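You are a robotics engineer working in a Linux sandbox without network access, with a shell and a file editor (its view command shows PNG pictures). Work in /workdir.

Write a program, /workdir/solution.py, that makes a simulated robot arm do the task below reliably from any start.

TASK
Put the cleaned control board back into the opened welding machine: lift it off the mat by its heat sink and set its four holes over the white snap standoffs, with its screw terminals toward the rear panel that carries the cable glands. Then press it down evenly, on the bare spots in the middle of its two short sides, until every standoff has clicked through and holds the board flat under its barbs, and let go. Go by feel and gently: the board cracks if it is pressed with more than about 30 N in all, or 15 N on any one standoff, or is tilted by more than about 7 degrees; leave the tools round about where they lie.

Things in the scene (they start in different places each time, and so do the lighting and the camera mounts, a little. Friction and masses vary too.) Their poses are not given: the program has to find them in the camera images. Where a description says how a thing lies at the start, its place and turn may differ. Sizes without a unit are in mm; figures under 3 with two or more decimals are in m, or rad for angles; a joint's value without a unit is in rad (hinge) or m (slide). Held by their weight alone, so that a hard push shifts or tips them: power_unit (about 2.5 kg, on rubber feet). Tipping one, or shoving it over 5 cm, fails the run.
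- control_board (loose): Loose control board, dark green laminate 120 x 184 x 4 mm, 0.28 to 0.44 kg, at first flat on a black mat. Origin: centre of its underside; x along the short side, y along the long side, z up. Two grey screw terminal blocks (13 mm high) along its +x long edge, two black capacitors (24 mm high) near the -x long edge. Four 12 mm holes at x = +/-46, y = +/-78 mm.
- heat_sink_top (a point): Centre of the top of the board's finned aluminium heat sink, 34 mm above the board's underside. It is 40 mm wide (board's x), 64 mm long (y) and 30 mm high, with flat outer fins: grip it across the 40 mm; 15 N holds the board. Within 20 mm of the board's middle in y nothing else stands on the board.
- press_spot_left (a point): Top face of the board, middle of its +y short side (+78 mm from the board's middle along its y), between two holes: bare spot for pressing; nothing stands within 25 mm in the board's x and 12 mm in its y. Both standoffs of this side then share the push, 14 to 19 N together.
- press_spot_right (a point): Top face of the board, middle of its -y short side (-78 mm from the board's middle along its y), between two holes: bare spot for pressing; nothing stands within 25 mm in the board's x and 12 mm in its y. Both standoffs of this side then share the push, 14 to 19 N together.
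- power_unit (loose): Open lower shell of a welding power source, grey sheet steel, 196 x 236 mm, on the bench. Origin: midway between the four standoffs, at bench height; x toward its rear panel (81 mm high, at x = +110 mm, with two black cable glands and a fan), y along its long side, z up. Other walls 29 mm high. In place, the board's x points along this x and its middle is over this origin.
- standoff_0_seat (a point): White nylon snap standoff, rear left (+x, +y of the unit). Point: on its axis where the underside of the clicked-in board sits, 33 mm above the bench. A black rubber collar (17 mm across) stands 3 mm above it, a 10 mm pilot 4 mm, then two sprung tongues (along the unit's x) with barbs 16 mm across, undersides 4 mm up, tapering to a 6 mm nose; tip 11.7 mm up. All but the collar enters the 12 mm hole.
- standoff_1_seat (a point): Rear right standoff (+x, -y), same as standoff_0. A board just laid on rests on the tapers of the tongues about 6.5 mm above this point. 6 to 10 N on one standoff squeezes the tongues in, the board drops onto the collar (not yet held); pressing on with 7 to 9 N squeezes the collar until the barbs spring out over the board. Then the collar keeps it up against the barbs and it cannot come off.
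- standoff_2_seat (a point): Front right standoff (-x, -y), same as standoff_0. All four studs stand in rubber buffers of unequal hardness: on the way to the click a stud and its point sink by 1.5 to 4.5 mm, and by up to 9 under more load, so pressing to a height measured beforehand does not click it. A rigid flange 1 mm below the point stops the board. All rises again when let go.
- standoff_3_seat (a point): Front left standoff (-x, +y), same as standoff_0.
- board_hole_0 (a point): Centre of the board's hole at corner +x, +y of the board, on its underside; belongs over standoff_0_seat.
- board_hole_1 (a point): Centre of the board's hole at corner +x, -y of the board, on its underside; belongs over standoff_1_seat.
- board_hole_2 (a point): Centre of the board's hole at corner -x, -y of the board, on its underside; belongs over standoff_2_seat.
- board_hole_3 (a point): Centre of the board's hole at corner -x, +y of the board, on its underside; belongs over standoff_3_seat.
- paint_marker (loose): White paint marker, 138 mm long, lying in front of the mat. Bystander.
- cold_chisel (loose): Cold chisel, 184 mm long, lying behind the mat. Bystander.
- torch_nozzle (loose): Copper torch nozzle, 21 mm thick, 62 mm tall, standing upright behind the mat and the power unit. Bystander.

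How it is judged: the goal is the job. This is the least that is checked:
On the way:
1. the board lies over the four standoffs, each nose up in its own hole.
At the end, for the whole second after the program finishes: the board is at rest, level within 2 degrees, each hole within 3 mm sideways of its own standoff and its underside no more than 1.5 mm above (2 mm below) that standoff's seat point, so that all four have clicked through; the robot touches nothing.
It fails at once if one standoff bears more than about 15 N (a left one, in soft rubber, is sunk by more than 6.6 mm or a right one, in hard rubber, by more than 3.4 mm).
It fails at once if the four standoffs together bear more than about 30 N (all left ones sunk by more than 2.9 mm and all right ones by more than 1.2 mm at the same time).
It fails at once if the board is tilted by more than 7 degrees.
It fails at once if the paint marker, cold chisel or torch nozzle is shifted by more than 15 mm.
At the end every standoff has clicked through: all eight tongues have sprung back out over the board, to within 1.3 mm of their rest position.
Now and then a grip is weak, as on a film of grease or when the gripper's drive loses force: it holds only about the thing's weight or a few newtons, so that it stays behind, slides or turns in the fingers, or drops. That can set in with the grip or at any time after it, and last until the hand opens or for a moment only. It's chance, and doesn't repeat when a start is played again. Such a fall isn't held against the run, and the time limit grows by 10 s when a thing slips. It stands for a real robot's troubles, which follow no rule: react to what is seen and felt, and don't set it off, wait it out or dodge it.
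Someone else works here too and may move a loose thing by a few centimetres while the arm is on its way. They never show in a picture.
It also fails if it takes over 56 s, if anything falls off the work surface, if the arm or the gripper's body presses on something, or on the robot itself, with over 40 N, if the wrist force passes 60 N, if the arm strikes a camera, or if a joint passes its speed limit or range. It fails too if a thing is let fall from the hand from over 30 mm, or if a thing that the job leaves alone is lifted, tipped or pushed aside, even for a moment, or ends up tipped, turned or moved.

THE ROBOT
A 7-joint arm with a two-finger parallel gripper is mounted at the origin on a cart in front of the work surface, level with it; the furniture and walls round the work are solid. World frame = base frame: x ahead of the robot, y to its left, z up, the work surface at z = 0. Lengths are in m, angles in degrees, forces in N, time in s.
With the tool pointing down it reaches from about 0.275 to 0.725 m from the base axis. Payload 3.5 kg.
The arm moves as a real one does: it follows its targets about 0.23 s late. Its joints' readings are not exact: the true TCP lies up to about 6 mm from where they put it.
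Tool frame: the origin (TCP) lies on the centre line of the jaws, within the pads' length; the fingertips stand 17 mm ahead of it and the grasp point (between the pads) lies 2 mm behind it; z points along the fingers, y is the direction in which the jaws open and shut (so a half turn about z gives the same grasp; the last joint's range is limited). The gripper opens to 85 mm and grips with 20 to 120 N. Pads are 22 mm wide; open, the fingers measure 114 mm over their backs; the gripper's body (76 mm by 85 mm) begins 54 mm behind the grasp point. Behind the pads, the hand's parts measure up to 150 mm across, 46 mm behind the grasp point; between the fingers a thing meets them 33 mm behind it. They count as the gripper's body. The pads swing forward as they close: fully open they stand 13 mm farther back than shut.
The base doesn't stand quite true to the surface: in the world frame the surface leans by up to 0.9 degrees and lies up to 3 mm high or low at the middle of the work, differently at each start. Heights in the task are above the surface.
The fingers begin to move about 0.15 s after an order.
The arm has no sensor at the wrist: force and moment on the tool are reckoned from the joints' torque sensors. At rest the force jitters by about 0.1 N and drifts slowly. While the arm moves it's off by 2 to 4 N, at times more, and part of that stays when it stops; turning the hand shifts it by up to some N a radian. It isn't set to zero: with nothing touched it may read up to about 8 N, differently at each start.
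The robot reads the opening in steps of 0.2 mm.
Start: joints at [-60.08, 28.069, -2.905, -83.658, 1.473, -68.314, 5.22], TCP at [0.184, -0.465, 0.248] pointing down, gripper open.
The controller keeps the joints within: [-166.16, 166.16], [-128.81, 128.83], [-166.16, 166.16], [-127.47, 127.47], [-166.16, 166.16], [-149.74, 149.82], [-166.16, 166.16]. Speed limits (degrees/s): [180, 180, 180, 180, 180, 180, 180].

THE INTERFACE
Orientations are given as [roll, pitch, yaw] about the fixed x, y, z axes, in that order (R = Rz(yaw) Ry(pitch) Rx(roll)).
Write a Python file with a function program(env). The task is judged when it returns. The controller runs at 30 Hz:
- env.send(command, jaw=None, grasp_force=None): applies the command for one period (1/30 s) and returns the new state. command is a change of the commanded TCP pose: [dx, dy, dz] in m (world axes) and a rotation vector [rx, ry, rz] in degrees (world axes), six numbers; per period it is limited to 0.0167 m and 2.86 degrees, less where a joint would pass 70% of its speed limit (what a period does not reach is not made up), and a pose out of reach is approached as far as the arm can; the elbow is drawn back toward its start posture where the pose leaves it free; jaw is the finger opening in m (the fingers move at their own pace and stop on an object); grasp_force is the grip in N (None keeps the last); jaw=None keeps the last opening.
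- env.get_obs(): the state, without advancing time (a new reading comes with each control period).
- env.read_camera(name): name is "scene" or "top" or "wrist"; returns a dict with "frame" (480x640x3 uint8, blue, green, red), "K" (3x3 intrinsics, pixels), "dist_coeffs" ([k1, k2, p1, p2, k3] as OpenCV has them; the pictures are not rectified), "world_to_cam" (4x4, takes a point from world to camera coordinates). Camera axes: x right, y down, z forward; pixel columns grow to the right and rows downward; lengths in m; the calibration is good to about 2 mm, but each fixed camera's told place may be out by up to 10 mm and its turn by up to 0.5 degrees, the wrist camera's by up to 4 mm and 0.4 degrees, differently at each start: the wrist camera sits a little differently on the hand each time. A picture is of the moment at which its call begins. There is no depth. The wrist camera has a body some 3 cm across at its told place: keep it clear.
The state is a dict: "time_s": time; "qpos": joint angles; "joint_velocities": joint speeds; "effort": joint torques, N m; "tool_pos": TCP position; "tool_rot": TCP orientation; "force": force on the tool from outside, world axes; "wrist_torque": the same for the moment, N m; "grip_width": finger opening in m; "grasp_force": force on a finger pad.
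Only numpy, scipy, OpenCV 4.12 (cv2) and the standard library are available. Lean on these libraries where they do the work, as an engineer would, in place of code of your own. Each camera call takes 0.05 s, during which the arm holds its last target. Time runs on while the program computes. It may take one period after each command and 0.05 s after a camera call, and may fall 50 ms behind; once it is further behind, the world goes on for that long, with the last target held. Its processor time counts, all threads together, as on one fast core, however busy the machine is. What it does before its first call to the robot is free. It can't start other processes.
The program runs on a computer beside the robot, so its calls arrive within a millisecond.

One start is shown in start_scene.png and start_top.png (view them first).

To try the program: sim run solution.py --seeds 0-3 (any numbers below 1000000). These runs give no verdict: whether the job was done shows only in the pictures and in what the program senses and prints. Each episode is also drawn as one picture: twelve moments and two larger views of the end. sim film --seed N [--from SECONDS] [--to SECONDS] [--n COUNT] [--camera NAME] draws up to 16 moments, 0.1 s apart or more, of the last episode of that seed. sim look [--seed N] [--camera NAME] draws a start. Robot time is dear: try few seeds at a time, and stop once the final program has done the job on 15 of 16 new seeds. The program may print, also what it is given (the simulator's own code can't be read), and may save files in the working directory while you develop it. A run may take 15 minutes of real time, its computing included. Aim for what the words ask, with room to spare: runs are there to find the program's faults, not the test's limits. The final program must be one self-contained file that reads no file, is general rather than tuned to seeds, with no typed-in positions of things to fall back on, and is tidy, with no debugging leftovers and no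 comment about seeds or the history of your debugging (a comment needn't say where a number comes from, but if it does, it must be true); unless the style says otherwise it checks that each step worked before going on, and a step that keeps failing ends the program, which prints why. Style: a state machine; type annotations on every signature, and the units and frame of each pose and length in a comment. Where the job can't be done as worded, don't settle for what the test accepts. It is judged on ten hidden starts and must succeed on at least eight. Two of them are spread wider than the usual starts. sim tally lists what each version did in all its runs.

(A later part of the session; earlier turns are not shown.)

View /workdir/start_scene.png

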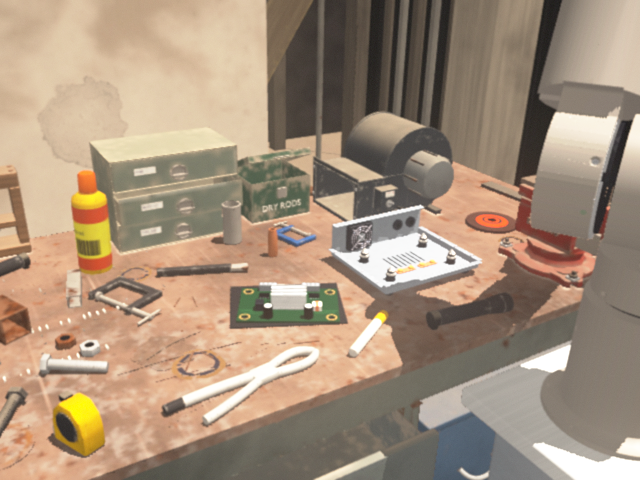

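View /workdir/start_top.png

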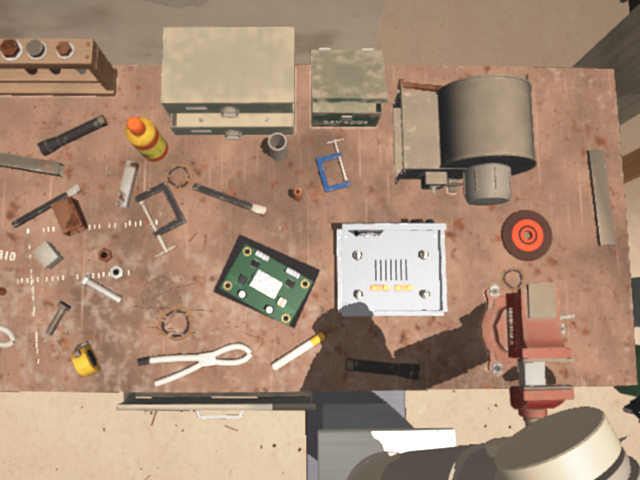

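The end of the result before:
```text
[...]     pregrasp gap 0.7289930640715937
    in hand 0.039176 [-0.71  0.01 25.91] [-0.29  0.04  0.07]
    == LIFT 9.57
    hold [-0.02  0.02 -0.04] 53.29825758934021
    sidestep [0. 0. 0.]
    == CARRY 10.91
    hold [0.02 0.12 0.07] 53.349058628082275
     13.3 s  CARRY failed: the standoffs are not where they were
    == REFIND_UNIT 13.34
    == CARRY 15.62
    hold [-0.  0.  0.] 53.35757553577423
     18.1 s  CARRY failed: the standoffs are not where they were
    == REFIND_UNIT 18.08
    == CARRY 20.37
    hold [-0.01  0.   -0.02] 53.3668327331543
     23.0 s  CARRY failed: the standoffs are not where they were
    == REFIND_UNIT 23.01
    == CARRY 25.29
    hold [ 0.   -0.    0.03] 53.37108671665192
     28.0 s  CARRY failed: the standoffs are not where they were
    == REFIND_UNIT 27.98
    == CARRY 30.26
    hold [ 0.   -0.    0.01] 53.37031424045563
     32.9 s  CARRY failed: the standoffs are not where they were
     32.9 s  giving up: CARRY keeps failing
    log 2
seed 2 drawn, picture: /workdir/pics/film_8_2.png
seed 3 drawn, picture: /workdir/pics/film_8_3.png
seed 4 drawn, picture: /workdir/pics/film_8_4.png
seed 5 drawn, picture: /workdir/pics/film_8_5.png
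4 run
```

```bash
cd /workdir/dev; python3 - <<'E'
import pickle,numpy as np,cv2
I=[]
for k in (2,3,4,5):
    L,C,N=pickle.load(open(f'logs/{k}.pkl','rb'))
    for i,n in enumerate(N):
        if n[0]=='unit shift' or 'REFIND' in n[0]: print(k,[m[1] for m in N[i-6:i] if 'marker' in m[0]])
    t=[float(n[0].split()[-1]) for n in N if 'LAY' in n[0] or 'REFIND' in n[0]][0]
    I.append([c['frame'] for n,c,o in C if o['time_s']<t-.01][-1])
    if k==5: I2=[c['frame'] for n,c,o in C if 3<o['time_s']<7.0]
cv2.imwrite('../m.png',np.vstack([np.hstack(I[:2]),np.hstack(I[2:]),np.hstack(I2[:2])]))
for n in N[:45]: print(n)
E
```

View /workdir/m.png

```text
2 [0.98, 0.97, 0.85, 0.43]
2 [0.98, 0.97, 0.85, 0.41]
2 [0.98, 0.97, 0.86, 0.56]
2 [0.98, 0.97, 0.84, 0.5]
3 [0.84, 0.65, 0.84, 0.66]
4 [0.83, 0.89, 0.83, 0.9]
5 [0.85, 0.79, 0.86, 0.8]
('== SURVEY 0.00',)
('rough', np.float32(0.68), np.float32(0.52))
('rough', np.float32(0.8), np.float32(0.66))
('   marker', 0.97)
('   marker', 0.97)
('   marker', 0.96)
('   marker', 0.97)
('  fit', 2, array([-0. , -0.1,  0. ,  0.1, -0.3,  0.1, -0.9, -0.3,  0. ,  0.4]))
('calib', array([-1.11675151,  0.30699575, -3.63678937]), array([  81.26494931,   -5.22376367, -126.11883855]))
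('== FIND_UNIT 0.13',)
('   settle', array([-3.40060379, -0.16100261, -2.32377493]), array([-0.07407549,  0.36032525,  0.10355931]))
('rough', np.float32(0.59), np.float32(0.56))
('   marker', 0.51)
('   marker', 0.56)
('   marker', 0.2)
('   marker', 0.56)
('   settle', array([0.05905236, 0.50860476, 0.14633027]), array([-0.01922428,  0.03183883,  0.15493582]))
('rough', np.float32(0.58), np.float32(0.44))
('   marker', 0.9)
('   marker', 0.8)
('   marker', 0.75)
('   marker', 0.75)
('   marker', 0.93)
('   marker', 0.83)
('   marker', 0.8)
('   marker', 0.81)
('  fit', 4, array([-0.1, -0.1, -0.3, -0. ,  0.2,  0.2,  0.1, -0.1,  0.1,  0. , -0.1,
        0. , -0.1, -0. ]))
('standoffs', array([506.79795104,  76.67318528,  -3.08551506]), array([ 0.29065603, -1.03016928,  1.59123251]))
('== INSPECT 6.89',)
('   settle', array([ 0.07641411, -0.30460434,  0.14354707]), array([ 0.03665092, -0.04255325, -0.03853403]))
('rough', np.float32(0.73), np.float32(0.6))
('   marker', 0.92)
('   marker', 0.93)
('   marker', 0.94)
('   marker', 0.93)
('   marker', 0.96)
('   marker', 0.94)
('   marker', 0.96)
('   marker', 0.96)
('  fit', 4, array([-0. ,  0. , -0.1,  0. ,  0.1,  0. , -0. , -0.1,  0. , -0. ,  0. ,
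        0.1, -0. , -0. ]))
('board', array([539.87719657, 319.58001081,   1.32133192]), array([  1.0181454 ,  -0.4768661 , -37.37421661]))
('offsets', array([ 78.7012206 , -19.40019275,   1.06775082,  99.16916418,
       195.62950571, 230.33664417, 288.19088679, 253.48374832,
       -30.45377627, -30.84676301, -30.61979417, -30.22680743]))
('== GRASP 10.45',)
('   settle', array([-0.24412986, -0.35204487,  1.31188623]), array([ 0.04520919, -0.09061461, -0.0310725 ]))
('   marker', 0.96)
```

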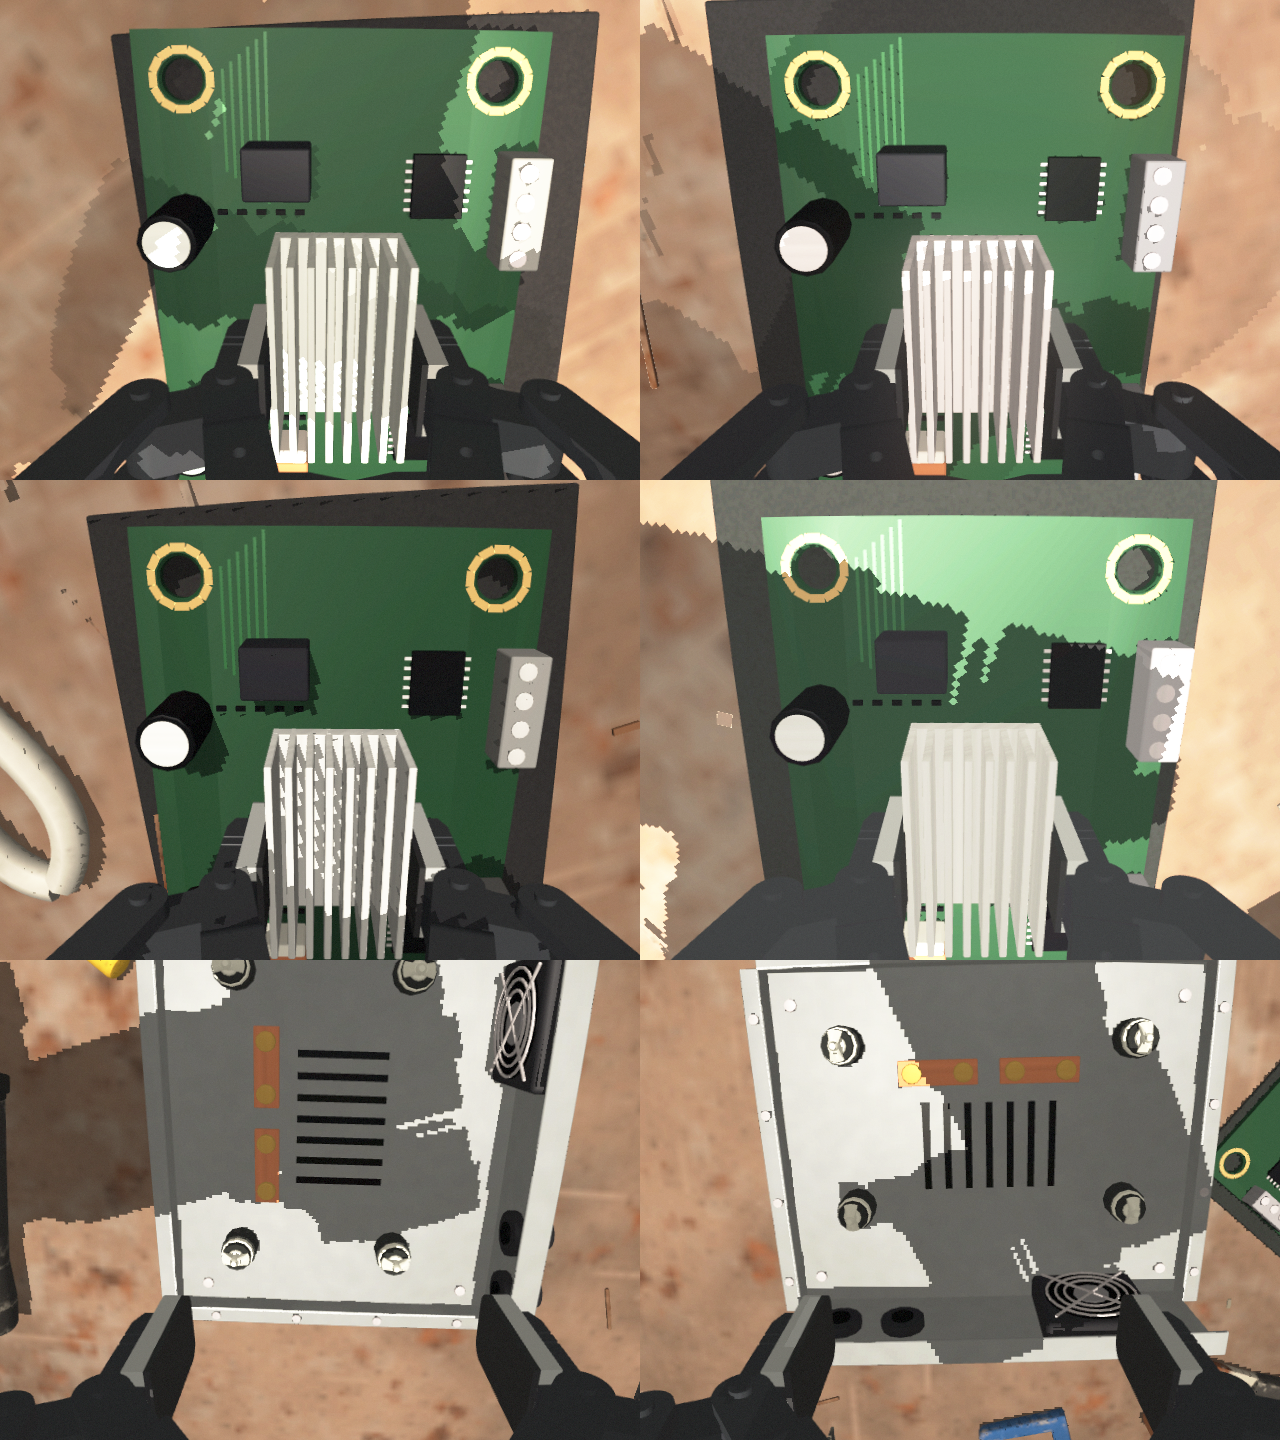

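```bash
cd /workdir/dev; python3 - <<'E'
import pickle,numpy as np,cv2
I=[]
for k in (2,3,4,5):
    L,C,N=pickle.load(open(f'logs/{k}.pkl','rb'))
    t=[float(n[0].split()[-1]) for n in N if 'LAY' in n[0] or 'REFIND' in n[0]][0]
    I.append([c['frame'] for n,c,o in C if o['time_s']<t+.02][-1]);print(C[1][1]['K'].ravel())
    if k==2: I2=[c['frame'] for n,c,o in C if n=='top']
cv2.imwrite('../m.png',np.vstack([np.hstack(I[:2]),np.hstack(I[2:]),np.hstack(I2[:2])]))
E
```

View /workdir/m.png

```text
[497.41403615   0.         318.29606164   0.         497.41403615
 236.49863793   0.           0.           1.        ]
[497.41403615   0.         318.29606164   0.         497.41403615
 236.49863793   0.           0.           1.        ]
[497.41403615   0.         318.29606164   0.         497.41403615
 236.49863793   0.           0.           1.        ]
[497.41403615   0.         318.29606164   0.         497.41403615
 236.49863793   0.           0.           1.        ]
```

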